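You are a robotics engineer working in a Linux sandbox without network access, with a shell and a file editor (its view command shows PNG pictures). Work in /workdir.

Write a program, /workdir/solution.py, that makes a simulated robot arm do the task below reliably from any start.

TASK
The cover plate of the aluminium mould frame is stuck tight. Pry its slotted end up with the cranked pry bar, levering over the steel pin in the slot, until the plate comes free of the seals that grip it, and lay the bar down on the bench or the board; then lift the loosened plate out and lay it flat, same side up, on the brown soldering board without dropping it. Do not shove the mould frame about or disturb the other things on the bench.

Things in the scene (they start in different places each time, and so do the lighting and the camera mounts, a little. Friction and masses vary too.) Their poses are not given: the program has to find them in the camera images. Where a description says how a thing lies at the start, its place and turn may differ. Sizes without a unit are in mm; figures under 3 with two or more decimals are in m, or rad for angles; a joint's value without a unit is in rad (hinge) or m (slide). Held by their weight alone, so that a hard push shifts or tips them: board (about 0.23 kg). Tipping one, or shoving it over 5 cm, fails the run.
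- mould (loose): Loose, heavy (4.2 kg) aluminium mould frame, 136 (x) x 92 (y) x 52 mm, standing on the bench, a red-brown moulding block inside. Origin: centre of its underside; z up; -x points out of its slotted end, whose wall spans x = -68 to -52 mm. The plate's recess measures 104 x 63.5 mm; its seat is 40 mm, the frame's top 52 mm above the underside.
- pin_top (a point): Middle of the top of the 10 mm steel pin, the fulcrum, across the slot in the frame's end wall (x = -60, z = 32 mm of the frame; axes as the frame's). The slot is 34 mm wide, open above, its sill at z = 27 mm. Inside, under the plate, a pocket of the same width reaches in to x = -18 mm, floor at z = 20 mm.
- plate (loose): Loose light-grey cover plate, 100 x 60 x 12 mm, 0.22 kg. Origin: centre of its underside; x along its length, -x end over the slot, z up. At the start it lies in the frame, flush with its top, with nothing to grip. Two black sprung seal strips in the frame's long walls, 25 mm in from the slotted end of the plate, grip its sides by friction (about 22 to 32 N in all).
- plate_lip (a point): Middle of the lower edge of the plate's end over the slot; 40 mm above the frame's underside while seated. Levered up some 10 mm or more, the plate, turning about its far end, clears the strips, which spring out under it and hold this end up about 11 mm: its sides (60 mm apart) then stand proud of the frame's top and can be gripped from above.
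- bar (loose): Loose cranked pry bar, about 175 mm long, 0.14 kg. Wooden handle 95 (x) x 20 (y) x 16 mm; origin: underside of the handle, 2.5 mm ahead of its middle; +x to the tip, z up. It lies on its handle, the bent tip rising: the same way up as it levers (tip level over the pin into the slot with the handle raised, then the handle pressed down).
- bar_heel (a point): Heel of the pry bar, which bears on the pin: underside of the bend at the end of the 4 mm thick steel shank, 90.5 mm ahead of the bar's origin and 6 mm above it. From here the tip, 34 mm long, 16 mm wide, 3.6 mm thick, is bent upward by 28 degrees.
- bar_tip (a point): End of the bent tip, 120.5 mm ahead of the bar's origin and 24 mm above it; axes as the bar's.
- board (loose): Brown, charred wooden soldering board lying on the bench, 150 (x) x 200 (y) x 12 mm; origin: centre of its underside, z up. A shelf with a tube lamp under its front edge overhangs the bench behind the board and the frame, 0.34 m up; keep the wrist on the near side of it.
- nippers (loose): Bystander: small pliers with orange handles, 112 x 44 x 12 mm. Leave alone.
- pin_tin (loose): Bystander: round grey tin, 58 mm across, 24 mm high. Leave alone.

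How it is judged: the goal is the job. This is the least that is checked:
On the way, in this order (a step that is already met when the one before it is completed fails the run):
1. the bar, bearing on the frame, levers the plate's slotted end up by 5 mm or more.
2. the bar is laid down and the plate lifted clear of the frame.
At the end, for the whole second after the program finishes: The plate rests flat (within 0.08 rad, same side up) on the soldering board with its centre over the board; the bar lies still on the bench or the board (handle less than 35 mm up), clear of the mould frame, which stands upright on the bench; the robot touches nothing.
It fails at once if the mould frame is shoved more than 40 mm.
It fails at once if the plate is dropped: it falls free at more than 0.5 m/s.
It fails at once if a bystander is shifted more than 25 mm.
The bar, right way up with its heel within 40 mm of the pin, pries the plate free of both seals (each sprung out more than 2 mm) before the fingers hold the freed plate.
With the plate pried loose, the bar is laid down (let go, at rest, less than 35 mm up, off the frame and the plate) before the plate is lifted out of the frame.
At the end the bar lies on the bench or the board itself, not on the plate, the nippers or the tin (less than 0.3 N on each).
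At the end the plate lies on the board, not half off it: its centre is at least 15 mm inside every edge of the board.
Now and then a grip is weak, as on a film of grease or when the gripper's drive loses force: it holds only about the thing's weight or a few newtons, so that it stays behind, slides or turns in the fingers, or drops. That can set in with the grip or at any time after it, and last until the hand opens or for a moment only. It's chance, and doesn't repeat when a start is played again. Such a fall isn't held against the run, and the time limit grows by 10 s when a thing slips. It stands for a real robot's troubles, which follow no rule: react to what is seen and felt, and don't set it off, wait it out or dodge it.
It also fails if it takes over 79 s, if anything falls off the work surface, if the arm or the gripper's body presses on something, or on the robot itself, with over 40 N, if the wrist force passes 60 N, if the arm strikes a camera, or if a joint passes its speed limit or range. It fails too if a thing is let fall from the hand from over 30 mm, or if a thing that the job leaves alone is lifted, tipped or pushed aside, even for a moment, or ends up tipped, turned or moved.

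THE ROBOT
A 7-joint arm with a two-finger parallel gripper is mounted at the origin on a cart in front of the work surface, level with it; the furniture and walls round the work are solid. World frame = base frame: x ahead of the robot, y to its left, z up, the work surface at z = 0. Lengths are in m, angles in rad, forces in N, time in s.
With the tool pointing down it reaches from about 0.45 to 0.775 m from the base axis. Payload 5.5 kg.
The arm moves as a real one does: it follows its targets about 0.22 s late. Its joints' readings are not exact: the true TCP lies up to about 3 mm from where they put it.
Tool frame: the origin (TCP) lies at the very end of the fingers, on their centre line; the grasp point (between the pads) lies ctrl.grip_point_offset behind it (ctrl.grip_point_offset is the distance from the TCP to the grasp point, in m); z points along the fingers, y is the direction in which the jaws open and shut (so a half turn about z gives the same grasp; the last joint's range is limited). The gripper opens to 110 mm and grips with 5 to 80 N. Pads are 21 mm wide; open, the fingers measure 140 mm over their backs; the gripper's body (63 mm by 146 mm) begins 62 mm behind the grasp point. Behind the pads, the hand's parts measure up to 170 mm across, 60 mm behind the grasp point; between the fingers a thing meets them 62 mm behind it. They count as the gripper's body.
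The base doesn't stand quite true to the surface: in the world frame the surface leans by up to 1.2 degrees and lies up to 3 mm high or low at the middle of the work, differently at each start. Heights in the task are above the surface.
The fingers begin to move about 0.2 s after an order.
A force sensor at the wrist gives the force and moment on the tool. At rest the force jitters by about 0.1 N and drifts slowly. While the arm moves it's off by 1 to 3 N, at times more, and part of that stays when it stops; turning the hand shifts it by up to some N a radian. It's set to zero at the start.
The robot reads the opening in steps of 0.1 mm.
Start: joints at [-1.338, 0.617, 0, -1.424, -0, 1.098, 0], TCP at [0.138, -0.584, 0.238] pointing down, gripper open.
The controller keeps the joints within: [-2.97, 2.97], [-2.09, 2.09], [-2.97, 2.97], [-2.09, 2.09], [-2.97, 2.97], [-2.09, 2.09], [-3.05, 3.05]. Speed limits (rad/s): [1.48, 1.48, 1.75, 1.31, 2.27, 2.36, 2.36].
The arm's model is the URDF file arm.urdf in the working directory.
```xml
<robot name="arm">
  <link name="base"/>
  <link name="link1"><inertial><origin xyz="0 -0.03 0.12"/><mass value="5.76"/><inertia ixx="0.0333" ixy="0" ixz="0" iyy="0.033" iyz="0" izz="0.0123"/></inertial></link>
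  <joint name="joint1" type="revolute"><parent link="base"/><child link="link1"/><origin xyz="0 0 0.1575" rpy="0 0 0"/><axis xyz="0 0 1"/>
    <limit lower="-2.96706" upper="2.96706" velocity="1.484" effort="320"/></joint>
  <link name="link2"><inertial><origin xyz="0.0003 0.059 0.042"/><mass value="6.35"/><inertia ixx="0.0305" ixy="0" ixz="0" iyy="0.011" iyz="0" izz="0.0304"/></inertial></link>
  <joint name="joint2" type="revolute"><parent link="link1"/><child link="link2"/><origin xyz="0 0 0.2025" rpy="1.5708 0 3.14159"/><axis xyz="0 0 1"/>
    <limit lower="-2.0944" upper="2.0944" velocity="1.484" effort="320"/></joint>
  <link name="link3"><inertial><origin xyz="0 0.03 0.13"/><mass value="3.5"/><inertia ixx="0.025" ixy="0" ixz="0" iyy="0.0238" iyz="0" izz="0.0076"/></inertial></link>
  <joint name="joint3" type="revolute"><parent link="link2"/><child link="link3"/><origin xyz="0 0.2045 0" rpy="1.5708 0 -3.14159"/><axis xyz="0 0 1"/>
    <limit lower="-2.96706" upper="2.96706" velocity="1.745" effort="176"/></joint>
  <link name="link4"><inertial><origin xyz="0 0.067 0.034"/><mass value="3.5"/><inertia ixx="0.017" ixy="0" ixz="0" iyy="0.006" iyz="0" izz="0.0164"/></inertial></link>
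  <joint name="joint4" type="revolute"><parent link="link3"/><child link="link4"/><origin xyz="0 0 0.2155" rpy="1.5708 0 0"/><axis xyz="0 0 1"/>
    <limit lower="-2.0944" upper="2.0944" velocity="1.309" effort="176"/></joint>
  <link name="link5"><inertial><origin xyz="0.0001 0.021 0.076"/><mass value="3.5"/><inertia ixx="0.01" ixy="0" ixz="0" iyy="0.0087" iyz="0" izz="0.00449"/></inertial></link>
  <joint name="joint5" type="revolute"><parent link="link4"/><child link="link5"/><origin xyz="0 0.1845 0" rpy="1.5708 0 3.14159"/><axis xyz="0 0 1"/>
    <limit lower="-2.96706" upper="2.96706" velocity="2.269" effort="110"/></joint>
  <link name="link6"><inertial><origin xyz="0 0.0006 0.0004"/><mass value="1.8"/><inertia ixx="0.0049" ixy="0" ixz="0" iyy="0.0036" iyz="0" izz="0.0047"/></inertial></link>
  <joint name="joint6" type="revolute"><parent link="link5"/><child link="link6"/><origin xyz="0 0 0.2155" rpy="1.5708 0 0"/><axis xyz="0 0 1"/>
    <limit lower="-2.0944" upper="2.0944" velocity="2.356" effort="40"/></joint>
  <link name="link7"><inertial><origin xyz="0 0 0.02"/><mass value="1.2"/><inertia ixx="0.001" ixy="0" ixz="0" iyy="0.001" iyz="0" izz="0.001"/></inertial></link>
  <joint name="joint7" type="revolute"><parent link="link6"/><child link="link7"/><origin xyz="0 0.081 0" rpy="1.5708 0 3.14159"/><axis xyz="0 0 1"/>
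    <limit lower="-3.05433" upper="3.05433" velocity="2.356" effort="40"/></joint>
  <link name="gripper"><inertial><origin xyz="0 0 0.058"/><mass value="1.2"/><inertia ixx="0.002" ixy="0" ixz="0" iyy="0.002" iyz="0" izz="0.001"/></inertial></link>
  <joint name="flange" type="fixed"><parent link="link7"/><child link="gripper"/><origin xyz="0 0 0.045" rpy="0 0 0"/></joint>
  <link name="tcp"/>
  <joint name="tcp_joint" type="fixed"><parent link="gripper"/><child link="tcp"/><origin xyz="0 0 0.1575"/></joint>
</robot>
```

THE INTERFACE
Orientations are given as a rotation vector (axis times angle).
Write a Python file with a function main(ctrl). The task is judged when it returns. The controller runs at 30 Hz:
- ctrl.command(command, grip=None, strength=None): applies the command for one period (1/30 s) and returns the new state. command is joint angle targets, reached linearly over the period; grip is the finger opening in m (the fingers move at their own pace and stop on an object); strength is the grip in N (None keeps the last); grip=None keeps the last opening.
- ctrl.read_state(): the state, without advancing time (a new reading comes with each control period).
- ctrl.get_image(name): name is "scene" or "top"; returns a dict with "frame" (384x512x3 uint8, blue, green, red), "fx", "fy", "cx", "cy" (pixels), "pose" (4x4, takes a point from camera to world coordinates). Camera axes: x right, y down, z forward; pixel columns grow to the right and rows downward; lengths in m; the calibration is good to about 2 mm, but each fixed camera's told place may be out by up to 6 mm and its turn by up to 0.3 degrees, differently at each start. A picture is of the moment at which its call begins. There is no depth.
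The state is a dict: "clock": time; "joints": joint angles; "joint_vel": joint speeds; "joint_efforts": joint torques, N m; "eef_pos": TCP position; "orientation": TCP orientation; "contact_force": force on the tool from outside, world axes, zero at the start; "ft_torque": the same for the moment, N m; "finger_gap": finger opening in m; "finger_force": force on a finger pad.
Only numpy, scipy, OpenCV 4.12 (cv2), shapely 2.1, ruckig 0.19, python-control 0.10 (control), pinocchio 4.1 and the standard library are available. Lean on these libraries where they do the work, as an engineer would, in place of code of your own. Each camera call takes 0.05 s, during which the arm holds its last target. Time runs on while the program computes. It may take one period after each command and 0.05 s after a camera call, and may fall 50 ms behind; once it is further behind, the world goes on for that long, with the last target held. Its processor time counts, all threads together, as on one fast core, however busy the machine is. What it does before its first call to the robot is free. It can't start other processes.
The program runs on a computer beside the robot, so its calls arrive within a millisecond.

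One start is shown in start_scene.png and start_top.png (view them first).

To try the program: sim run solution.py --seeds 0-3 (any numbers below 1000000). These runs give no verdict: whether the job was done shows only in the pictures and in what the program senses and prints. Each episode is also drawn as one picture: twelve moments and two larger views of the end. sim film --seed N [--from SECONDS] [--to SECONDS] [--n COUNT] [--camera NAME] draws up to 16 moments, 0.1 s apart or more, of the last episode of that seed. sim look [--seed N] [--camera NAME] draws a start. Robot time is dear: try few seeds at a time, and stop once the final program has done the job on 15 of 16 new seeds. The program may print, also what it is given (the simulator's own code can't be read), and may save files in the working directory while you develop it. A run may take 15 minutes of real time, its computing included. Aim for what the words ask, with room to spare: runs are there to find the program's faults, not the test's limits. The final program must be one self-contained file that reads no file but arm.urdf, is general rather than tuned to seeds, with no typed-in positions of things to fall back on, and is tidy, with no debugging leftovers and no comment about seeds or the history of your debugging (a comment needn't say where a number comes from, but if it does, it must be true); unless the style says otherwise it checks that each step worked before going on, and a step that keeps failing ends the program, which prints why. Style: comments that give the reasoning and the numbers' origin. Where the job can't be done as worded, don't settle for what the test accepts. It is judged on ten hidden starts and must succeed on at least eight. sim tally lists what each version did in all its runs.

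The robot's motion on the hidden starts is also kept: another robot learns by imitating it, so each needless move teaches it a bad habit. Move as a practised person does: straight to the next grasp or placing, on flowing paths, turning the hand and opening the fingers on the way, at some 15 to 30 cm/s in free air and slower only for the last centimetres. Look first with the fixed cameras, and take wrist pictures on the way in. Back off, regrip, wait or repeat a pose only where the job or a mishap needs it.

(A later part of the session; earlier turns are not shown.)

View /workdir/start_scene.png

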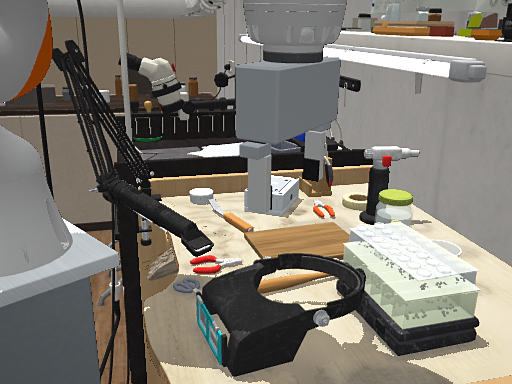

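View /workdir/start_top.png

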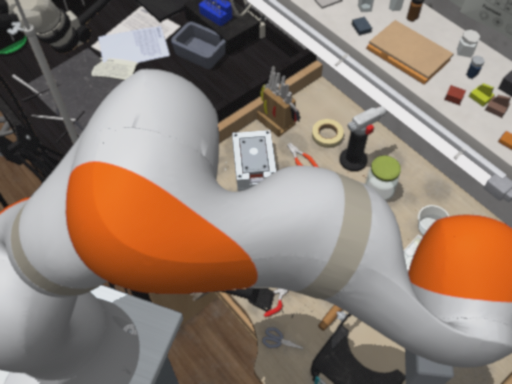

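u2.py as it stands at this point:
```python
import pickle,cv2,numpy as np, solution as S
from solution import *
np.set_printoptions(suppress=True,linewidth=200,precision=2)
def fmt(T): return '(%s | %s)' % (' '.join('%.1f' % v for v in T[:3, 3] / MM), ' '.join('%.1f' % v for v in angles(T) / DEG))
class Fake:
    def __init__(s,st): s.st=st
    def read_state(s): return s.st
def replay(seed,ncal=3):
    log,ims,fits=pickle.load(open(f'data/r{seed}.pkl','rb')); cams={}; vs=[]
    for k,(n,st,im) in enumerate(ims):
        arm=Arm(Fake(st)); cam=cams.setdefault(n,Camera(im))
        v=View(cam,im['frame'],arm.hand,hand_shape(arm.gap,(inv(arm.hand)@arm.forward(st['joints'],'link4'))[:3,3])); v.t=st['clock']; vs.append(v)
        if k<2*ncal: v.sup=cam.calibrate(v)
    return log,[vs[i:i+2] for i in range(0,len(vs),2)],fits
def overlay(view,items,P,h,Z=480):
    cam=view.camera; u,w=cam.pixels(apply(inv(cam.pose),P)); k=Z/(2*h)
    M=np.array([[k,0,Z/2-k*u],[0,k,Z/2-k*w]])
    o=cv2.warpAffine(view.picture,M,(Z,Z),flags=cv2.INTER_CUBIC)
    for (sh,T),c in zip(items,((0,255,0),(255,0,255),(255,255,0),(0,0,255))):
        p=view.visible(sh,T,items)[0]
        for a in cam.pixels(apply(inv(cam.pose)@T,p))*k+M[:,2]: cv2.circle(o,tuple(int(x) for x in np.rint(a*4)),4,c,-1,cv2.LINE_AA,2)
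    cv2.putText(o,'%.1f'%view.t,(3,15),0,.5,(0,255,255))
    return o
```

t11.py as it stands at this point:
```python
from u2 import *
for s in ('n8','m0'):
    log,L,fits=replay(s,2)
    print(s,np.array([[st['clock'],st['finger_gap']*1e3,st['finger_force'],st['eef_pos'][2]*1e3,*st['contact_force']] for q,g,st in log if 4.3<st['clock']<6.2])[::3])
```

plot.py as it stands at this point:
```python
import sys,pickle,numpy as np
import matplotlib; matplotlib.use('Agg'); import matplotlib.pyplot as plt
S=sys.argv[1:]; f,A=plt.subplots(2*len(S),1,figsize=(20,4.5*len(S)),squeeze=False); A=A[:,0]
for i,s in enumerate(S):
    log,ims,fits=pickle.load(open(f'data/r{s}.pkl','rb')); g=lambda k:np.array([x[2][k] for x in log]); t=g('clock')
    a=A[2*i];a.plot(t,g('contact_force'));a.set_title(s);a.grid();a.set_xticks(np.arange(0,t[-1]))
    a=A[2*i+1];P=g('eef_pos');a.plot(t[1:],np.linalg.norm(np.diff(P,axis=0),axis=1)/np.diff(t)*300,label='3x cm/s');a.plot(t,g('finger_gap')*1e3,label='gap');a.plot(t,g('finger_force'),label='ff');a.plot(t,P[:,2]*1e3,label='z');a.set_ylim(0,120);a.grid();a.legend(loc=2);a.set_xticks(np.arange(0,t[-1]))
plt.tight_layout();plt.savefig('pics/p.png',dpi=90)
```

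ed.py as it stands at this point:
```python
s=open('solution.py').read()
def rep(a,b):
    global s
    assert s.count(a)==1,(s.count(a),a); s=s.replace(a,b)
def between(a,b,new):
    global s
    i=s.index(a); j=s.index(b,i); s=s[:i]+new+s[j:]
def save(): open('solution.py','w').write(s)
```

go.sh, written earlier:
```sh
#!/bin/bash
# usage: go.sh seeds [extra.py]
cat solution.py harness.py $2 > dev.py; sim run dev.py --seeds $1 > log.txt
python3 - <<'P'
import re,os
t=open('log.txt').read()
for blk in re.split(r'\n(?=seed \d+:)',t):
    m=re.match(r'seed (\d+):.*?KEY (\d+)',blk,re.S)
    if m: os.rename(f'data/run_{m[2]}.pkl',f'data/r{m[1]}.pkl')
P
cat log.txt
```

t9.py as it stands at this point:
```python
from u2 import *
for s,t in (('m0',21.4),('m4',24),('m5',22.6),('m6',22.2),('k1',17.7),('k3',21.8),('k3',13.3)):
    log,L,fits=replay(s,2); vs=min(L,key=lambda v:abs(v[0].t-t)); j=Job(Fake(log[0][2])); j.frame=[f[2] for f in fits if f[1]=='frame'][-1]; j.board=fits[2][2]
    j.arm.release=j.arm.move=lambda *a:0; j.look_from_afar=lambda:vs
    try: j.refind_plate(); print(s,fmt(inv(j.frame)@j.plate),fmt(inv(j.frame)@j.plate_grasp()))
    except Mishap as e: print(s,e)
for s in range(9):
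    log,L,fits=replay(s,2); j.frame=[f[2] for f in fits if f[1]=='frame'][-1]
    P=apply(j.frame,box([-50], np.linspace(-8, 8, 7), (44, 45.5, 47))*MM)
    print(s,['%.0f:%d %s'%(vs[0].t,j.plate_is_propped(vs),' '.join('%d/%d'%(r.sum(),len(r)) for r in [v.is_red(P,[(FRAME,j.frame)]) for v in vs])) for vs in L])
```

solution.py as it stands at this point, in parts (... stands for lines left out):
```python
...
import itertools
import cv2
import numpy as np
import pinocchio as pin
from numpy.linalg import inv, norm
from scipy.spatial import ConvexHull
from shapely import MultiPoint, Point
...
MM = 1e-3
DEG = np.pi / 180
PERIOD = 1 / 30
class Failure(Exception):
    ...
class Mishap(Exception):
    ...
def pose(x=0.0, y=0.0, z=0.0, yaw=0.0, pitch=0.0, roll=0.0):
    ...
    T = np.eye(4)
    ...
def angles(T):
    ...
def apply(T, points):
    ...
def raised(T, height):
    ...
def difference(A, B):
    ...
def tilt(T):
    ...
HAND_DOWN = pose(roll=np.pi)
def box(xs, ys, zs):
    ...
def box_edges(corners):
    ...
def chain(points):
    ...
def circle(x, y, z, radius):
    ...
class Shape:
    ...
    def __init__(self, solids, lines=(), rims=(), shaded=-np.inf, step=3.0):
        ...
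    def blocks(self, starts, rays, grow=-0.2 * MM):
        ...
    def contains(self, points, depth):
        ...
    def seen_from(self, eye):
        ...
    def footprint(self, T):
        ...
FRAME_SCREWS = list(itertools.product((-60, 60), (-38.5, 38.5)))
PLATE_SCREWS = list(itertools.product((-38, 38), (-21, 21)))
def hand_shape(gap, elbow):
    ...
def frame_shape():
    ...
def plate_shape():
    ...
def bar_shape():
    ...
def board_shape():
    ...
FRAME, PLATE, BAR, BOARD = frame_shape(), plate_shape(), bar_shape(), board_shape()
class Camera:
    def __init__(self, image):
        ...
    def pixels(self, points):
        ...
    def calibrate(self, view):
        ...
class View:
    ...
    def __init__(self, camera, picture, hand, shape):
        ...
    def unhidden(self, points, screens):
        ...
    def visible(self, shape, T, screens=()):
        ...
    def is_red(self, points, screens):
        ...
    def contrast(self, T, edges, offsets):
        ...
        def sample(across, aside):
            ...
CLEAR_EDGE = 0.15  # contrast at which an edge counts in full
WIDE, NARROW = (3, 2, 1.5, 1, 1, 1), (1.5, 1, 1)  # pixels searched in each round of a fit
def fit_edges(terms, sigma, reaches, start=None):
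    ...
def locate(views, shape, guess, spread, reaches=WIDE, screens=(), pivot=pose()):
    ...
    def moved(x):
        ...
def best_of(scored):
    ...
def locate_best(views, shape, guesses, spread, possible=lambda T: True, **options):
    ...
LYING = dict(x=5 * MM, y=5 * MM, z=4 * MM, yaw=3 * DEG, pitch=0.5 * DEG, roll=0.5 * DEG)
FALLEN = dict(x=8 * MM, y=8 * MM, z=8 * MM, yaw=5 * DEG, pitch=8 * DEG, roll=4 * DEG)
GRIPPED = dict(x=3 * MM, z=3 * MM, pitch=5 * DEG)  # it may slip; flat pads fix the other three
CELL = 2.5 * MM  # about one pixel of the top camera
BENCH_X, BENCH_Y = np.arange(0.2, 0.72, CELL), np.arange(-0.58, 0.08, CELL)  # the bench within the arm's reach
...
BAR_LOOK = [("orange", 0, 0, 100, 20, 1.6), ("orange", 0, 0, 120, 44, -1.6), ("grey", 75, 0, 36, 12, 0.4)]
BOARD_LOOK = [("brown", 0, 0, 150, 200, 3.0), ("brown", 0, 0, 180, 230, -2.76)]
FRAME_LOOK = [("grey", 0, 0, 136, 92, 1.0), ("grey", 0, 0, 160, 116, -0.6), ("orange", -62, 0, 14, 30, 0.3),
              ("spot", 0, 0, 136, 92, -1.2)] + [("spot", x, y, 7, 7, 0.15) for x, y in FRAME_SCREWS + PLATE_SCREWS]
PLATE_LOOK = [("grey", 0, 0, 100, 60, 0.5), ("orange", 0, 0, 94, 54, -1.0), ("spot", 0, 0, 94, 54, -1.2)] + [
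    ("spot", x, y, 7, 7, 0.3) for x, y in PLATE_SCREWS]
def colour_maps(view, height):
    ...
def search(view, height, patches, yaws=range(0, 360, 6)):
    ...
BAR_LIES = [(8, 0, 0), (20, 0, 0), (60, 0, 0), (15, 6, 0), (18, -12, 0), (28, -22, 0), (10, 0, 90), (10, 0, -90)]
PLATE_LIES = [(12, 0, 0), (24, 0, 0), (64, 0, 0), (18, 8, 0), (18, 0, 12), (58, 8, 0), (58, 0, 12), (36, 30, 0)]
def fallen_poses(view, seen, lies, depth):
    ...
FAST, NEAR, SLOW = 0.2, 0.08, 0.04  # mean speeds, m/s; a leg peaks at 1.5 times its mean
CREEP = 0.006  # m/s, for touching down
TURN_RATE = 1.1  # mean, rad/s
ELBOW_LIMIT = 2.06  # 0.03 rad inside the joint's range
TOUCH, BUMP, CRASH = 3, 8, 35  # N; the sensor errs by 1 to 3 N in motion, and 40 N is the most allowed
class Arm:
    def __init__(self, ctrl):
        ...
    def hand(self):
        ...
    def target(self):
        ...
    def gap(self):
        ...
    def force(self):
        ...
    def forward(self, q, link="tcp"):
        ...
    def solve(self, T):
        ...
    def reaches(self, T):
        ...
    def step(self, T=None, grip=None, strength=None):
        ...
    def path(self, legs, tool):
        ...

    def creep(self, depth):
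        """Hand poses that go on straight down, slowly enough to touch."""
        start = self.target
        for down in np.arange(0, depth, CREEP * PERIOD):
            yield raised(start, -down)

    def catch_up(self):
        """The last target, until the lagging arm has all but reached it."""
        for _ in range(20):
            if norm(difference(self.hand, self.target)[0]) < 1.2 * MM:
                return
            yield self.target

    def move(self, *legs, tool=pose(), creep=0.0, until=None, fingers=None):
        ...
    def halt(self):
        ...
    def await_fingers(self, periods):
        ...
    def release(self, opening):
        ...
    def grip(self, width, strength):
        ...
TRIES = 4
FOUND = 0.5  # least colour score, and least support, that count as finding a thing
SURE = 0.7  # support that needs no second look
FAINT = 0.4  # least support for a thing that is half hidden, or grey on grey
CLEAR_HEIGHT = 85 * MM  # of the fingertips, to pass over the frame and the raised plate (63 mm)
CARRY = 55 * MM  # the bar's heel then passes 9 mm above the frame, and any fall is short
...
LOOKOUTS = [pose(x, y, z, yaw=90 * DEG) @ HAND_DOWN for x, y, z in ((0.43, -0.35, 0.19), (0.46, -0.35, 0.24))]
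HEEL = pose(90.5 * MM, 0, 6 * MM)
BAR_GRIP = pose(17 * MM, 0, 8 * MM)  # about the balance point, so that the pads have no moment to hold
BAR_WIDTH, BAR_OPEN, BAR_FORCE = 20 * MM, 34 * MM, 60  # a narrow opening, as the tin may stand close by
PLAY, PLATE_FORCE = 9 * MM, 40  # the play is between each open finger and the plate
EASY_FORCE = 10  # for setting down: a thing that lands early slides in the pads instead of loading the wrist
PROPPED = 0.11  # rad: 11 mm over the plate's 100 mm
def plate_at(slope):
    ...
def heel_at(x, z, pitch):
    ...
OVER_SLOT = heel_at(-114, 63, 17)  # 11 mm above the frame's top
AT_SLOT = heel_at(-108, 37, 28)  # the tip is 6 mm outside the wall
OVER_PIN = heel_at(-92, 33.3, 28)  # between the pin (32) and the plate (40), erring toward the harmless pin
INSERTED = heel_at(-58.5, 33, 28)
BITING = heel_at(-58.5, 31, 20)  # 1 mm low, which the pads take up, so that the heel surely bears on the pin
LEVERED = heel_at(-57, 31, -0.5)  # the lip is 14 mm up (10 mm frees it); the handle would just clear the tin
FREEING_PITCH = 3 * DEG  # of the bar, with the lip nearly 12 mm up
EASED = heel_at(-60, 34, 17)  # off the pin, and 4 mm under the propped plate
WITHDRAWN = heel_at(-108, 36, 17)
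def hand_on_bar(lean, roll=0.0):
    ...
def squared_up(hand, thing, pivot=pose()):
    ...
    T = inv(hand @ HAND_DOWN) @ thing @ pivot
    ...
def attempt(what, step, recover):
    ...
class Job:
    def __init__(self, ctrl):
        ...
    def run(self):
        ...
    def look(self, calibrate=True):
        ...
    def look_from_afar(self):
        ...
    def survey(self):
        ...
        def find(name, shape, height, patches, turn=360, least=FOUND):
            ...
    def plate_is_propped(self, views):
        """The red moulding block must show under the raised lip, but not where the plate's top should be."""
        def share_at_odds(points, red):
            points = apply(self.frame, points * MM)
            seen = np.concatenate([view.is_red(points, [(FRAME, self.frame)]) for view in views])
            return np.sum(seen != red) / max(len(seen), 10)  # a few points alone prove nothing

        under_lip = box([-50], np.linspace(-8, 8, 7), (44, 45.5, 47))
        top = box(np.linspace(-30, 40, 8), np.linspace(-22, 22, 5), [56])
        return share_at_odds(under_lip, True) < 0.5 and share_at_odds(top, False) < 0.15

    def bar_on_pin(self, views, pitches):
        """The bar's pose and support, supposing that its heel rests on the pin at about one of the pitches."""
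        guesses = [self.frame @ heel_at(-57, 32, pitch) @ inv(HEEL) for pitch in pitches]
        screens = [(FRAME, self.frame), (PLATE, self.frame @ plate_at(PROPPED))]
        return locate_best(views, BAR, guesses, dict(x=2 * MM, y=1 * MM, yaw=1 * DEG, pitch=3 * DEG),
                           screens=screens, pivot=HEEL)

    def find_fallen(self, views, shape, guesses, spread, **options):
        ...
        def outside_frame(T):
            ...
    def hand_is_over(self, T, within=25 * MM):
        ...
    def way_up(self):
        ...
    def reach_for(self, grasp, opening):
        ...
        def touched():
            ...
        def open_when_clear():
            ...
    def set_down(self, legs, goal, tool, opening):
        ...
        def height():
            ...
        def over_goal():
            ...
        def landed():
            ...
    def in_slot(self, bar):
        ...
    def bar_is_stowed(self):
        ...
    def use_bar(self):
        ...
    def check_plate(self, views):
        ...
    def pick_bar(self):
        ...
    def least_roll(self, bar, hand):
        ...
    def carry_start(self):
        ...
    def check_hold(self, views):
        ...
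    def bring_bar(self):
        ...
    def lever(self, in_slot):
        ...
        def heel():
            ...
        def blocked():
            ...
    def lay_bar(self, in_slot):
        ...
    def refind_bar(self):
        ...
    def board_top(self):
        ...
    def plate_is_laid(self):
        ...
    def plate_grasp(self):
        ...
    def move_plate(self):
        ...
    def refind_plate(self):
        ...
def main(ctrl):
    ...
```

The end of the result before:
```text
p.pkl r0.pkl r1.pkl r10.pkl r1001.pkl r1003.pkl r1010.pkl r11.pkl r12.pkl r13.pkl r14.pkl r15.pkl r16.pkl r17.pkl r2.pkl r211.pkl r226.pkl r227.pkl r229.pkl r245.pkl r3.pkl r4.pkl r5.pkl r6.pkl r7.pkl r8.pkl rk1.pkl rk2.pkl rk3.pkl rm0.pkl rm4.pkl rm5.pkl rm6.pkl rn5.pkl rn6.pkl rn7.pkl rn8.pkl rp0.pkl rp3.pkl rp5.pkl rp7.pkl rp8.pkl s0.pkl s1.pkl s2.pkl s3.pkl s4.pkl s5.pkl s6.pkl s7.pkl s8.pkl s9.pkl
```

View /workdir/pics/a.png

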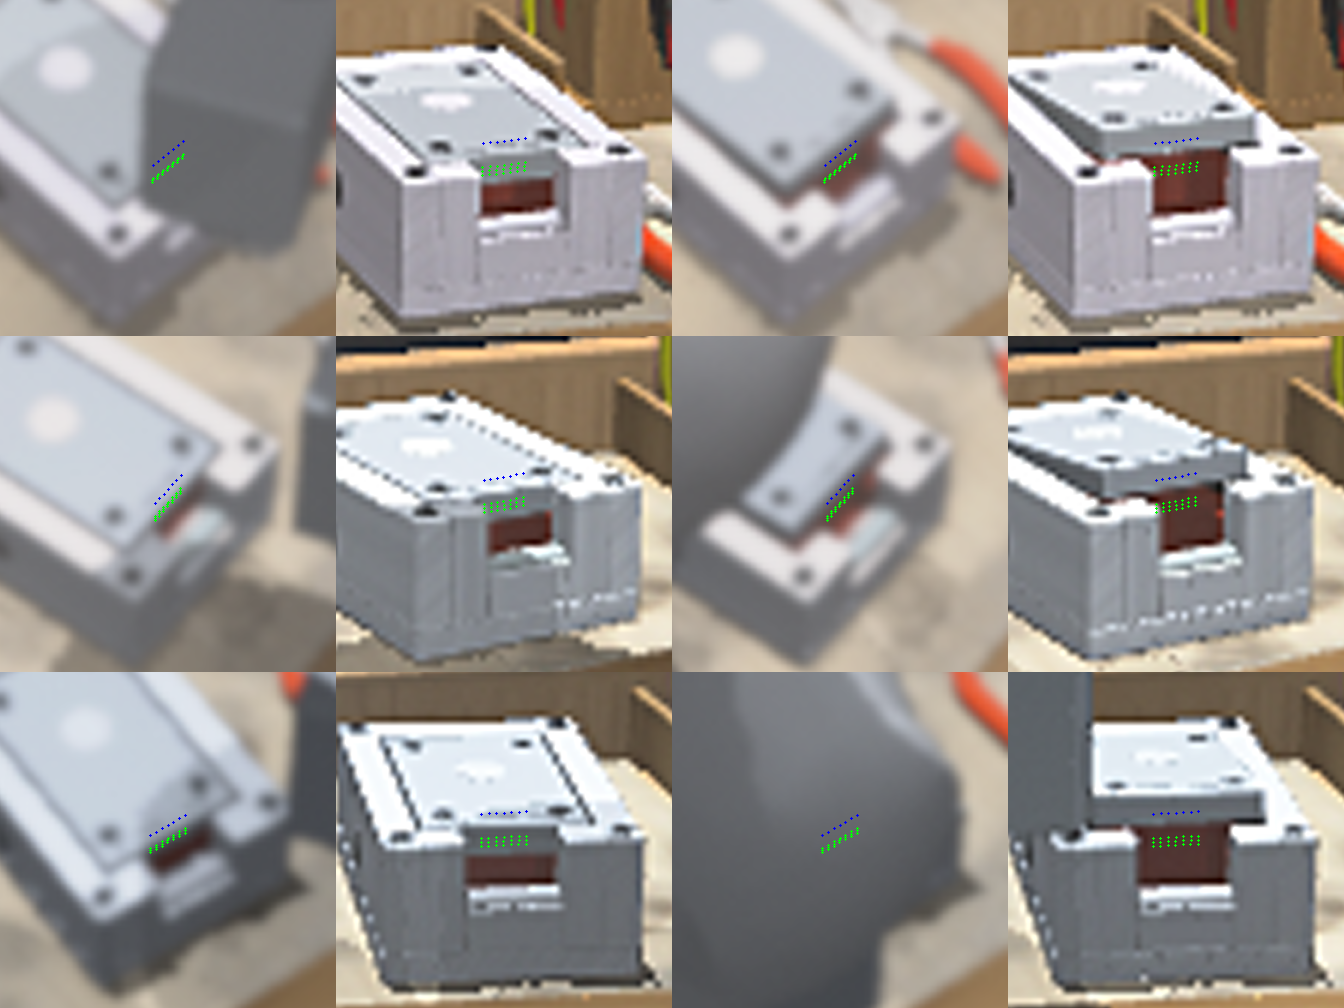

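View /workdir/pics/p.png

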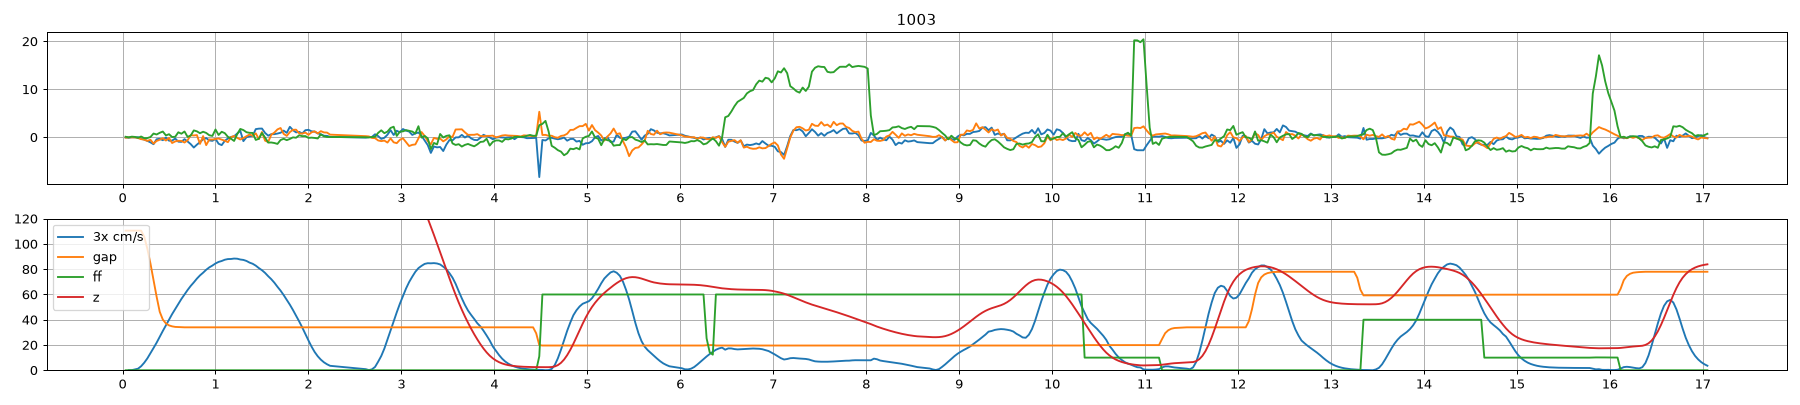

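```bash
cd /workdir && cat > t11.py <<'E'
from u2 import *
import glob,re
for s in [re.match(r'data/r(.*)\.pkl',f)[1] for f in sorted(glob.glob('data/r*.pkl'))]:
    try: log,L,fits=replay(s,2)
    except Exception as e: print(s,e); continue
    j=Job(Fake(log[0][2])); j.frame=[f[2] for f in fits if f[1]=='frame'][-1]
    P=apply(j.frame,box([-50], np.linspace(-8, 8, 7), (44, 45.5, 47))*MM)
    Q=apply(j.frame,box(np.linspace(-30, 40, 8), np.linspace(-22, 22, 5), [56])*MM)
    print(s,' | '.join(['%.0f:%d %s'%(vs[0].t,j.plate_is_propped(vs),' '.join('%d/%d'%(r.sum(),len(r)) for r in [v.is_red(X,[(FRAME,j.frame)]) for X in (P,Q) for v in vs])) for vs in [L[0]]+L[3:6]]))
E
python3 t11.py; ls pics/film_*_1003.png; grep -A6 "seed 1003" fin1.txt
```

```text
0 2:0 0/21 0/21 0/40 0/40
1 2:0 0/21 0/19 0/34 0/40 | 10:0 0/21 5/19 0/23 0/9 | 13:1 0/0 19/19 0/0 0/7 | 16:1 14/21 19/19 0/19 0/37
10 2:0 0/21 0/21 0/40 0/40 | 13:1 0/0 21/21 0/0 0/24 | 18:0 21/21 21/21 0/0 15/40
1001 2:0 0/0 0/20 0/37 0/40 | 13:0 0/21 20/20 0/38 0/40 | 14:0 0/21 20/20 0/39 0/40 | 16:1 0/0 20/20 0/36 0/40
1003 2:0 0/21 0/21 0/40 0/40 | 11:1 0/0 21/21 0/0 0/36 | 17:0 8/8 12/12 0/0 12/28
1010 2:0 0/21 0/16 0/40 0/40 | 13:0 0/21 16/16 0/5 0/40 | 13:0 0/21 16/16 0/5 0/40 | 16:1 0/0 16/16 0/37 0/40
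11 2:0 0/21 0/16 0/40 0/40 | 13:1 12/12 16/16 0/2 0/40 | 20:0 21/21 16/16 5/5 13/40
12 2:0 0/21 0/21 0/40 0/40 | 13:1 21/21 21/21 0/40 0/40 | 19:0 0/0 9/9 0/0 13/25
13 2:0 0/21 0/21 0/40 0/40 | 13:1 0/0 21/21 0/0 0/40 | 19:0 0/0 21/21 0/0 16/32
14 2:0 0/21 0/18 0/40 0/40 | 13:1 18/21 18/18 0/15 0/40 | 18:0 19/19 0/0 3/3 10/30
15 2:0 0/21 0/21 0/40 0/40 | 14:1 21/21 21/21 0/12 0/40 | 20:0 1/1 6/6 0/0 6/21
16 2:0 0/21 0/21 0/40 0/40 | 13:1 0/0 21/21 0/0 0/40 | 19:0 0/0 21/21 0/0 8/23
17 2:0 0/21 0/21 0/40 0/40 | 13:1 13/13 21/21 0/0 0/40 | 19:0 0/0 21/21 0/0 15/40
2 2:0 0/21 0/16 0/40 0/40
211 2:0 0/21 0/21 0/40 0/40 | 13:1 16/21 21/21 0/23 0/40 | 18:0 16/16 21/21 1/1 16/40
226 2:0 0/21 0/19 0/25 0/40 | 13:1 9/21 19/19 0/8 0/40 | 18:0 0/0 0/0 0/0 9/26
227 2:0 0/21 0/21 0/40 0/40 | 13:1 21/21 21/21 0/40 0/40 | 19:0 0/0 15/15 0/0 11/29
229 2:0 0/21 0/21 0/40 0/40 | 11:1 0/0 9/9 0/0 0/27 | 17:0 0/0 21/21 0/0 12/35
245 2:0 0/21 0/15 0/40 0/40 | 13:1 15/21 15/15 0/6 0/40 | 19:0 21/21 15/15 15/15 15/40
3 2:0 0/21 0/21 0/40 0/40
4 2:0 0/21 0/19 0/38 0/40 | 14:0 0/0 0/19 0/0 0/40 | 17:0 0/0 5/19 0/0 0/17 | 20:1 0/0 19/19 0/0 0/40
5 2:0 0/21 0/21 0/40 0/40
6 2:0 0/21 0/21 0/28 0/40 | 12:0 0/0 0/7 0/15 0/25 | 15:1 0/0 0/0 0/2 0/1 | 19:1 0/0 21/21 0/0 0/40
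7 2:0 0/21 0/21 0/40 0/40 | 14:0 0/0 0/6 0/0 0/27 | 16:0 0/0 3/12 0/0 0/11 | 20:1 0/0 21/21 0/0 0/19
8 2:0 0/21 0/21 0/40 0/40
k1 2:0 0/21 0/19 0/34 0/40 | 10:0 0/21 5/19 0/23 0/9 | 13:1 0/0 19/19 0/0 0/7 | 16:1 14/21 19/19 0/19 0/37
k2 2:0 0/21 0/16 0/40 0/40
k3 2:0 0/21 0/21 0/40 0/40 | 12:1 0/0 21/21 0/0 0/40 | 13:1 14/21 21/21 0/40 0/40 | 17:0 8/8 21/21 0/0 15/32
m0 2:0 0/21 0/21 0/40 0/40 | 10:0 0/13 0/0 0/1 0/2 | 12:0 0/14 0/9 0/4 0/2 | 16:1 21/21 21/21 0/4 0/40
m4 2:0 0/21 0/19 0/38 0/40 | 12:0 0/0 0/19 0/0 0/40 | 15:0 0/0 5/19 0/0 0/11 | 19:1 0/0 19/19 0/0 0/35
m5 2:0 0/21 0/21 0/40 0/40 | 10:0 0/21 0/21 0/40 0/40 | 13:0 0/0 3/18 0/5 0/16 | 16:0 0/0 3/21 0/0 0/2
m6 2:0 0/21 0/21 0/28 0/40 | 11:0 0/0 0/6 0/15 0/25 | 14:1 0/0 0/0 0/2 0/1 | 18:1 0/0 21/21 0/0 0/40
n5 2:0 0/21 0/21 0/40 0/40 | 10:0 0/21 0/21 0/40 0/40 | 14:0 0/0 4/18 0/6 0/16 | 17:0 0/0 3/21 0/0 0/4
n6 2:0 0/21 0/21 0/28 0/40 | 12:0 0/0 0/7 0/15 0/25 | 15:1 0/0 0/0 0/2 0/1 | 19:1 0/0 21/21 0/0 0/40
n7 2:0 0/21 0/21 0/40 0/40 | 11:1 0/0 15/15 0/0 0/26 | 12:1 14/21 21/21 0/40 0/40 | 17:1 0/0 21/21 0/0 0/39
n8 2:0 0/21 0/21 0/40 0/40 | 9:0 0/0 0/15 0/0 0/4 | 12:1 0/0 0/3 0/1 0/2 | 16:1 0/0 21/21 0/0 0/33
p0 2:0 0/21 0/21 0/40 0/40
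p3 2:0 0/21 0/21 0/40 0/40
p5 2:0 0/21 0/21 0/40 0/40
p7 2:0 0/21 0/21 0/40 0/40
p8 2:0 0/21 0/21 0/40 0/40
pics/film_65_1003.png
pics/film_76_1003.png
seed 1003: ran (19.72 s, 0.25 s of it while the program computed)
  peaks (forces smoothed over 0.04 s; joint_speed as a share of its limit): {'wrist_N': 36.57, 'joint_speed': 0.53}
  printed:
    Done: the plate lies on the board and the bar is laid down.
seed 1004: ran (18.9 s, 0.23 s of it while the program computed)
  peaks (forces smoothed over 0.04 s; joint_speed as a share of its limit): {'wrist_N': 15.83, 'joint_speed': 0.66}
  printed:
--
seed 1003 drawn, picture: /workdir/pics/film_65_1003.png
seed 1004 drawn, picture: /workdir/pics/film_65_1004.png
seed 1005 drawn, picture: /workdir/pics/film_65_1005.png
seed 1006 drawn, picture: /workdir/pics/film_65_1006.png
seed 1007 drawn, picture: /workdir/pics/film_65_1007.png
8 run
```

View /workdir/pics/film_65_1003.png

```bash
cd /workdir && cat faults.py f1.py; python3 plot.py 1001 1010 10
```

View /workdir/pics/p.png

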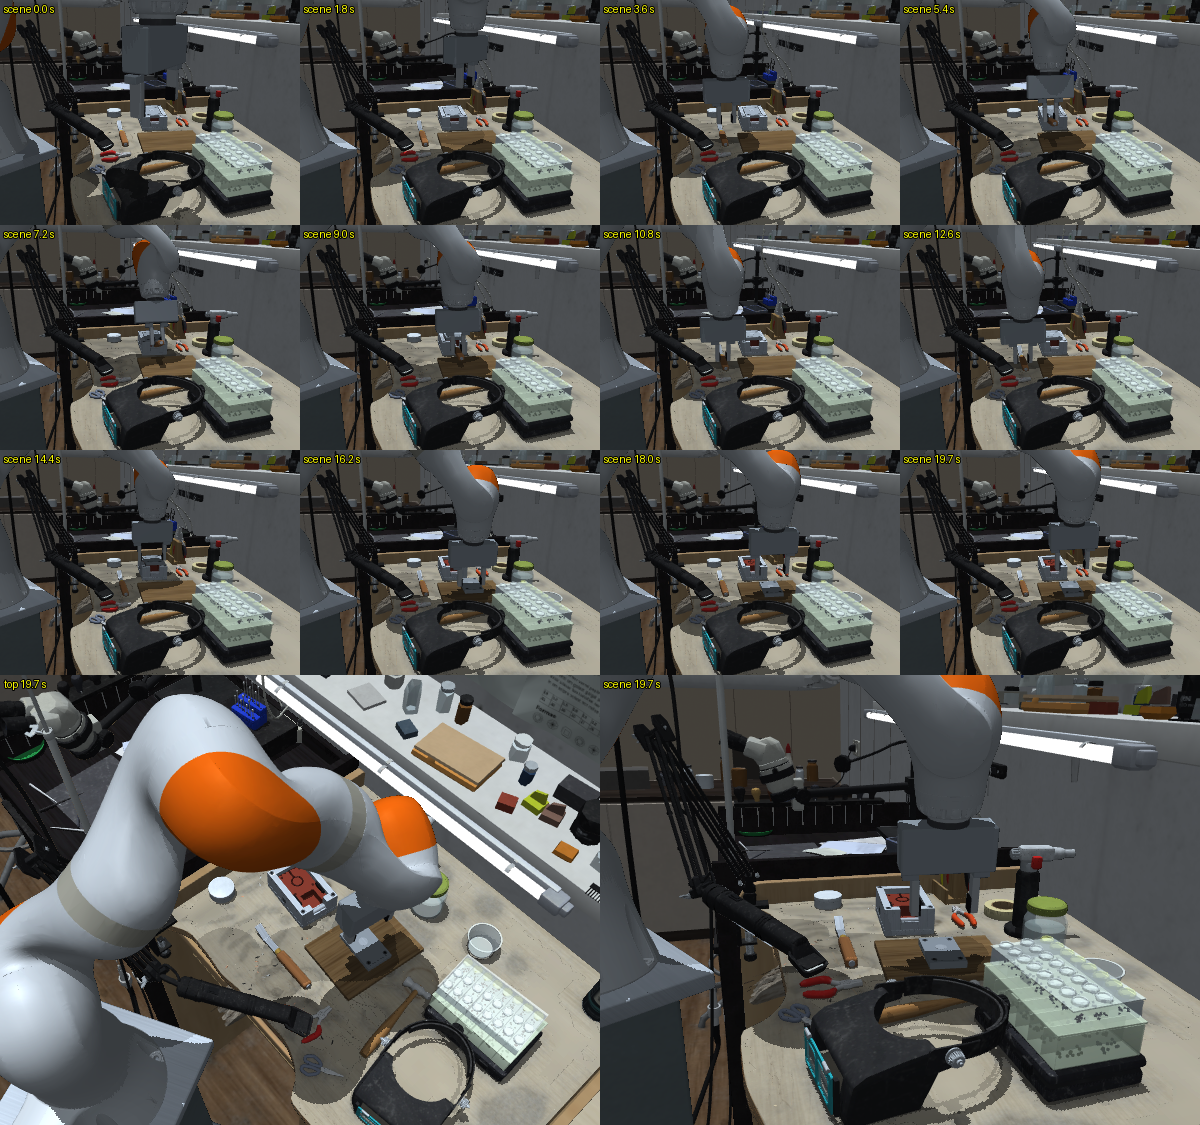

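```text
_KEYS={'70942':0,'86610':1,'55627':2,'92237':3,'20452':4,'06700':5,'65247':6,'70584':7,'41182':8}
def fault(s):
    if not s.ims or s.grip>0: return s.grip,s.strength
    k=_KEYS.get('%05d' % (abs(s.ims[0][2]['pose'][0, 3]) * 1e7 % 1e5))
    for n,t,dur,kind in PLAN.get(k,()):
        if s.n==n and t<=s.t-s.t0<t+dur:
            return (0,5) if kind=='weak' else (kind,s.strength)
    return s.grip,s.strength
_KEYS={'70942':0,'86610':1,'55627':2,'92237':3,'20452':4,'06700':5,'65247':6,'70584':7,'41182':8}
def fault(s):
    if not s.ims or s.grip>0: return s.grip,s.strength
    k=_KEYS.get('%05d' % (abs(s.ims[0][2]['pose'][0, 3]) * 1e7 % 1e5))
    for n,t,dur,kind in PLAN.get(k,()):
        if s.n==n and t<=s.t-s.t0<t+dur:
            return (0,5) if kind=='weak' else (kind,s.strength)
    return s.grip,s.strength
PLAN={7:[(3,.72,.3,.063)],4:[(3,.4,.3,.063)]}
_init=Job.__init__
def _i(self,c): _init(self,c); self.aim=.0048
Job.__init__=_i
```

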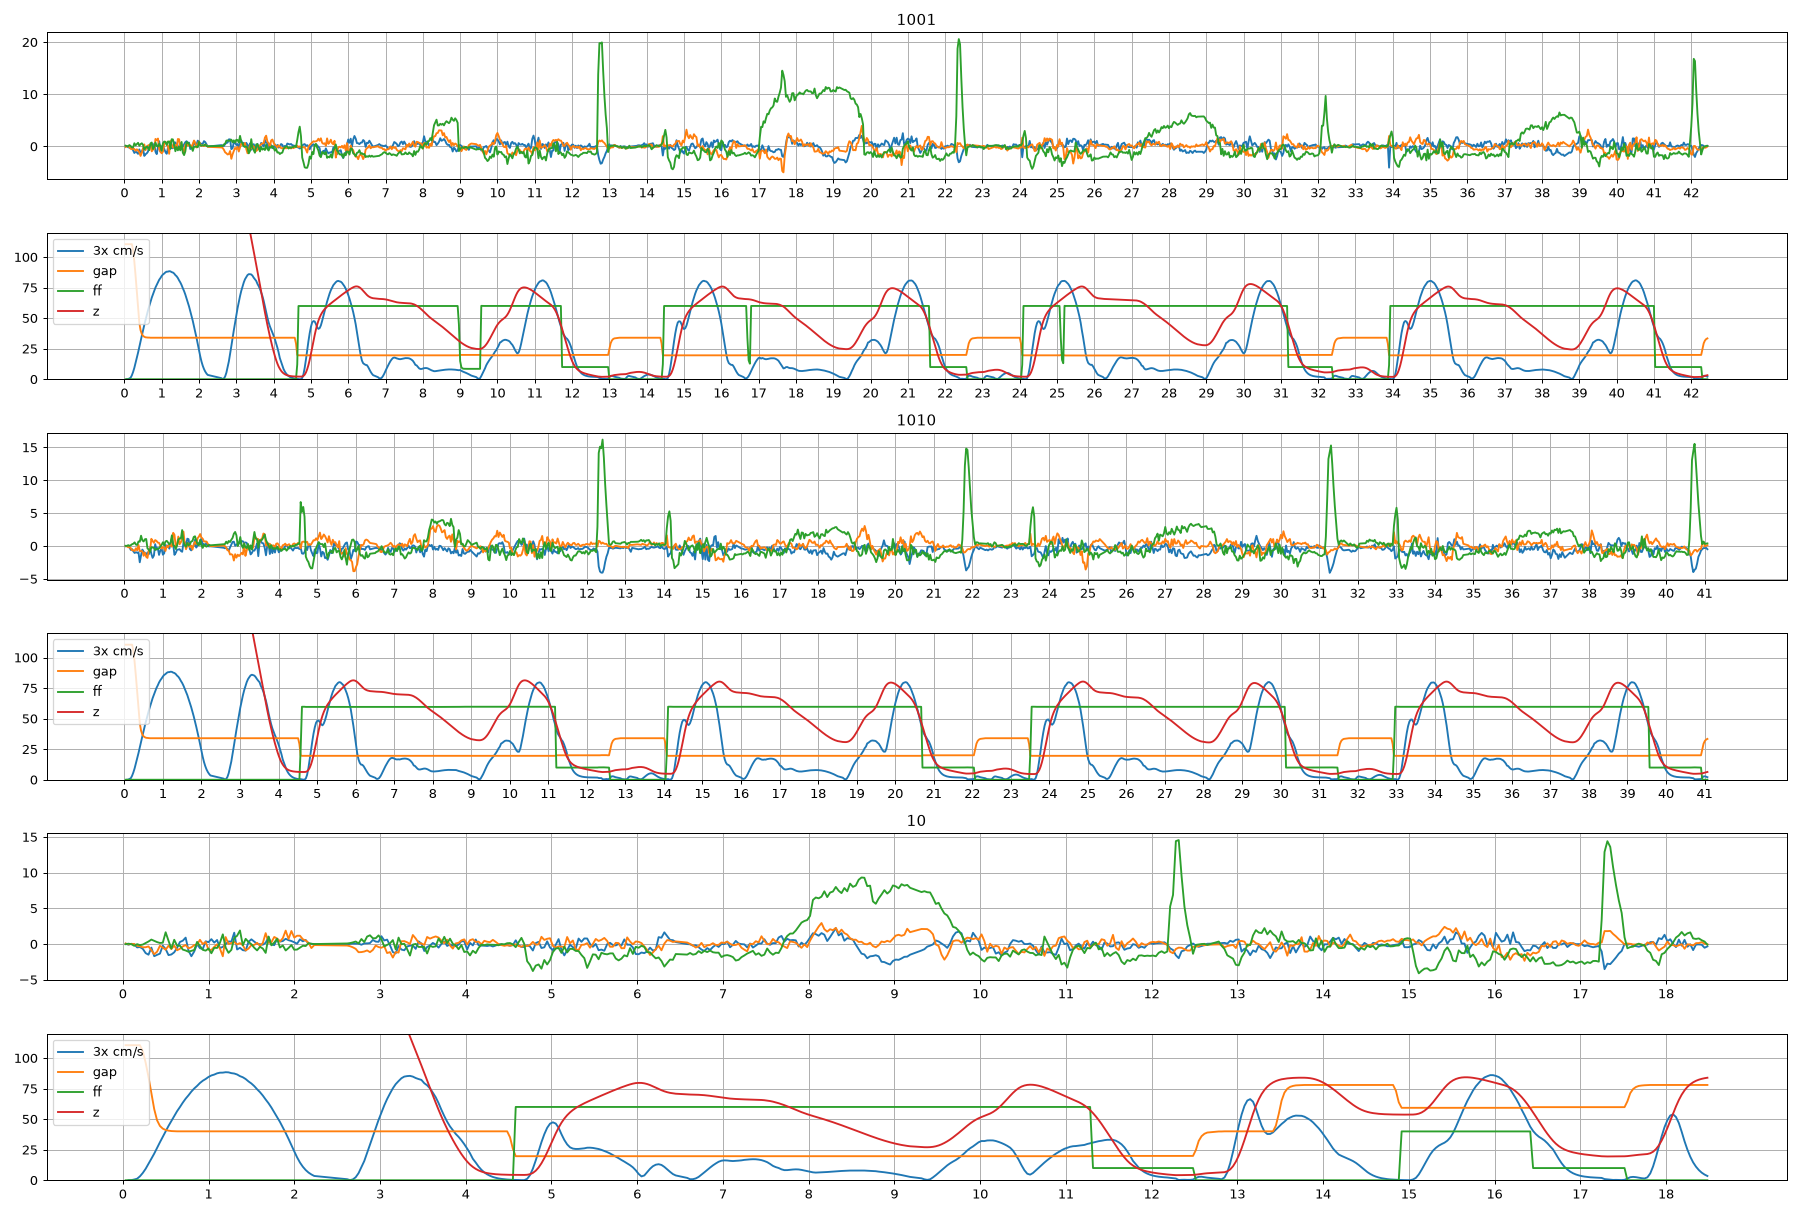

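```bash
cd /workdir && cp solution.py sol_v14of16.py && cat > e.py <<'E'
from ed import *
import ed
between('''        """The red moulding block must show under''','''    def bar_on_pin''','''        """The red moulding block must show under the raised lip, but not where the plate's top should be.

        Only the low scene camera can see under the lip: from the top the gap is a blurred pixel or two.
        """
        def share_at_odds(views, points, red):
            points = apply(self.frame, points * MM)
            seen = np.concatenate([view.is_red(points, [(FRAME, self.frame)]) for view in views])
            return np.sum(seen != red) / max(len(seen), 10)  # a few points alone prove nothing

        under_lip = box([-50], np.linspace(-8, 8, 7), (44, 45.5, 47))
        top = box(np.linspace(-30, 40, 8), np.linspace(-22, 22, 5), [56])
        return share_at_odds(views[1:], under_lip, True) < 0.5 and share_at_odds(views, top, False) < 0.15

''')
between('''        """Hand poses that go on straight down''','''    def catch_up''','''        """Hand poses that go on straight down, slowly enough to touch.

        After 5 mm the pace is halved: a touch that comes so late may be of the much stiffer fingertips.
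        """
        start, down = self.target, 0.0
        while down < depth:
            yield raised(start, -down)
            down += CREEP * PERIOD * (1 if down < 5 * MM else 0.5)

''')
save()
E
python3 e.py && python3 t11.py | grep -E "^(1001|1010|226|4|m5) "
cat faults.py > f2.py; cat >> f2.py <<'E'
PLAN={0:[(1,4.15,.2,'weak')],3:[(1,3.9,.27,'weak')]}
E
./go.sh 0,3,1010 f2.py
```

```text
1001 2:0 0/0 0/20 0/37 0/40 | 13:1 0/21 20/20 0/38 0/40 | 14:1 0/21 20/20 0/39 0/40 | 16:1 0/0 20/20 0/36 0/40
1010 2:0 0/21 0/16 0/40 0/40 | 13:1 0/21 16/16 0/5 0/40 | 13:1 0/21 16/16 0/5 0/40 | 16:1 0/0 16/16 0/37 0/40
226 2:0 0/21 0/19 0/25 0/40 | 13:1 9/21 19/19 0/8 0/40 | 18:0 0/0 0/0 0/0 9/26
4 2:0 0/21 0/19 0/38 0/40 | 14:0 0/0 0/19 0/0 0/40 | 17:0 0/0 5/19 0/0 0/17 | 20:1 0/0 19/19 0/0 0/40
m5 2:0 0/21 0/21 0/40 0/40 | 10:0 0/21 0/21 0/40 0/40 | 13:0 0/0 3/18 0/5 0/16 | 16:0 0/0 3/21 0/0 0/2
seed 0: ran (19.97 s, 0.23 s of it while the program computed)
  peaks (forces smoothed over 0.04 s; joint_speed as a share of its limit): {'wrist_N': 18.56, 'joint_speed': 0.62}
  printed:
       search (540.0 -205.0 52.0 | 60.0 -0.0 0.0) 0.91
    2.2 frame (538.2 -204.3 1.1 | 61.0 -0.2 -0.3) d(-0.3 1.9 1.1 | 1.0 -0.2 -0.3) sup 0.87
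       search (392.5 -187.5 10.0 | 90.0 -0.0 0.0) 1.19
    2.2 bar (392.5 -186.5 2.2 | 91.6 -0.4 0.2) d(1.0 -0.0 2.2 | 1.6 -0.4 0.2) sup 0.79
       search (412.5 -392.5 8.0 | 66.0 -0.0 0.0) 0.93
    2.2 board (415.9 -391.3 -1.2 | 68.5 0.2 1.0) d(2.5 -2.7 -1.2 | 2.5 0.2 1.0) sup 0.57
    6.4 frame (541.3 -203.8 1.2 | 60.9 -0.2 -0.7) d(2.0 -2.5 0.1 | -0.2 -0.0 -0.4) sup 0.84
    6.4 bar (444.8 -370.9 74.4 | 61.0 26.5 -0.2) d(0.4 -0.0 -0.4 | 0.0 -0.7 0.0) sup 0.88
    9.1 best bar (470.2 -331.0 25.6 | 61.0 -0.9 -0.7) d(1.8 -0.2 -1.2 | 0.1 -0.8 -0.0) sup 0.92
    12.4 halt at (392.0 -169.9 6.4 | 91.6 0.3 -179.8) F [-2.9  1.2 18.2] h -0.2
    12.8 frame (539.7 -203.9 1.1 | 61.2 -0.3 -0.5) d(-0.9 1.3 -0.1 | 0.3 -0.1 0.2) sup 0.85
    12.8 bar (393.3 -185.2 1.4 | 91.4 -0.5 0.3) d(1.3 -0.8 -0.8 | -0.2 -0.1 0.1) sup 0.96
    17.3 halt at (415.9 -391.0 19.9 | 61.2 -6.6 179.5) F [-1.   0.1  7.6] h -0.1
    18.6 plate (414.7 -392.8 12.1 | 60.6 -0.0 -0.1) d(-1.8 0.3 0.7 | -0.6 0.2 0.4) sup 0.65
    Done: the plate lies on the board and the bar is laid down.
    DIPS 6 [(8.6, 5), (8.6, 5), (8.6, 5), (8.7, 5), (8.7, 5), (8.7, 5)] [(8.7, 5)]
    KEY 70942
seed 3: ran (20.34 s, 0.24 s of it while the program computed)
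  peaks (forces smoothed over 0.04 s; joint_speed as a share of its limit): {'wrist_N': 14.12, 'joint_speed': 0.7}
  printed:
       search (525.0 -160.0 52.0 | 48.0 -0.0 0.0) 0.93
    2.2 frame (529.7 -158.6 -2.5 | 45.7 -0.3 -0.3) d(4.2 -2.6 -2.5 | -2.3 -0.3 -0.3) sup 0.81
       search (385.0 -215.0 10.0 | 96.0 -0.0 0.0) 1.01
    2.2 bar (388.0 -215.5 -3.1 | 94.2 -0.5 0.1) d(-0.8 -2.9 -3.1 | -1.8 -0.5 0.1) sup 0.73
       search (415.0 -392.5 8.0 | 78.0 -0.0 0.0) 0.94
    2.2 board (419.6 -391.9 -5.0 | 79.4 0.2 -0.1) d(1.5 -4.4 -5.0 | 1.4 0.2 -0.1) sup 0.69
    6.3 frame (532.3 -158.5 -2.0 | 45.1 -0.4 -1.2) d(1.9 -1.7 0.5 | -0.6 -0.2 -0.9) sup 0.87
    6.3 bar (395.3 -295.3 68.9 | 45.7 26.8 -0.3) d(0.6 0.0 -1.9 | 0.0 -0.4 -0.0) sup 0.89
    8.9 best bar (431.2 -259.3 21.8 | 45.1 -1.2 -1.2) d(4.9 -0.2 -1.2 | 0.0 -0.7 0.0) sup 0.87
    12.5 halt at (386.7 -199.2 1.2 | 94.2 -0.1 -179.9) F [-2.6  0.7 11.4] h -1.8
    12.9 frame (532.6 -157.5 -2.9 | 45.1 -0.4 -1.4) d(0.9 0.5 -0.9 | -0.0 0.1 -0.2) sup 0.84
    12.9 bar (388.7 -212.4 -5.3 | 94.7 -0.5 0.2) d(3.0 -1.0 -2.2 | 0.5 -0.0 0.1) sup 0.84
    17.7 halt at (419.3 -391.3 17.4 | 45.2 -6.7 178.6) F [-0.1  0.6  4.2] h 0.3
    18.9 plate (416.0 -395.2 7.3 | 44.8 -0.0 -1.6) d(-4.8 -0.1 -1.0 | -0.2 0.4 -0.1) sup 0.65
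    Done: the plate lies on the board and the bar is laid down.
    DIPS 10 [(8.2, 5), (8.2, 5), (8.3, 5), (8.3, 5), (8.3, 5), (8.4, 5)] [(16.3, 21)]
    KEY 92237
seed 1010: ran (19.63 s, 0.23 s of it while the program computed)
  peaks (forces smoothed over 0.04 s; joint_speed as a share of its limit): {'wrist_N': 13.58, 'joint_speed': 0.56}
  printed:
       search (510.0 -195.0 52.0 | 72.0 -0.0 0.0) 0.81
    2.2 frame (509.4 -194.3 1.1 | 72.4 -0.1 -0.5) d(0.5 0.8 1.1 | 0.4 -0.1 -0.5) sup 0.81
       search (372.5 -197.5 10.0 | 96.0 -0.0 0.0) 0.88
    2.2 bar (371.5 -195.5 0.6 | 93.6 -0.2 0.1) d(2.0 0.8 0.6 | -2.4 -0.2 0.1) sup 0.78
       search (402.5 -372.5 8.0 | 78.0 -0.0 0.0) 0.93
    2.2 board (406.0 -370.2 -1.9 | 75.9 0.0 0.5) d(2.9 -3.0 -1.9 | -2.1 0.0 0.5) sup 0.66
    6.4 frame (511.8 -194.5 1.4 | 72.2 0.1 -0.8) d(0.6 -2.4 0.2 | -0.2 0.2 -0.3) sup 0.78
    6.4 bar (450.6 -375.7 74.1 | 72.2 26.7 -0.4) d(0.8 0.0 -0.7 | 0.0 -0.6 0.0) sup 0.74
    9.0 best bar (468.4 -332.9 26.4 | 72.9 -0.7 -0.8) d(2.4 -1.3 -1.3 | 0.7 -0.8 -0.0) sup 0.71
    12.3 halt at (370.8 -179.3 6.8 | 93.6 0.4 -176.9) F [-1.3  0.   4.7] h -0.1
    12.7 frame (512.1 -193.3 0.8 | 72.4 -0.2 -1.0) d(1.2 0.0 -0.6 | 0.2 -0.3 -0.2) sup 0.82
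    12.7 bar (373.1 -194.2 -0.5 | 93.4 -0.2 0.3) d(1.2 -1.7 -1.1 | -0.2 -0.0 0.1) sup 0.92
    17.0 halt at (405.7 -369.8 19.9 | 72.5 -6.5 179.0) F [-0.7  0.3  4. ] h 0.5
    18.2 plate (405.4 -371.9 11.3 | 71.9 0.2 -0.5) d(-1.7 -0.1 0.5 | -0.4 0.4 0.5) sup 0.66
    Done: the plate lies on the board and the bar is laid down.
    DIPS 0 [] []
    KEY 72098
seed 0 drawn, picture: /workdir/pics/film_79_0.png
seed 3 drawn, picture: /workdir/pics/film_79_3.png
seed 1010 drawn, picture: /workdir/pics/film_79_1010.png
3 run
```

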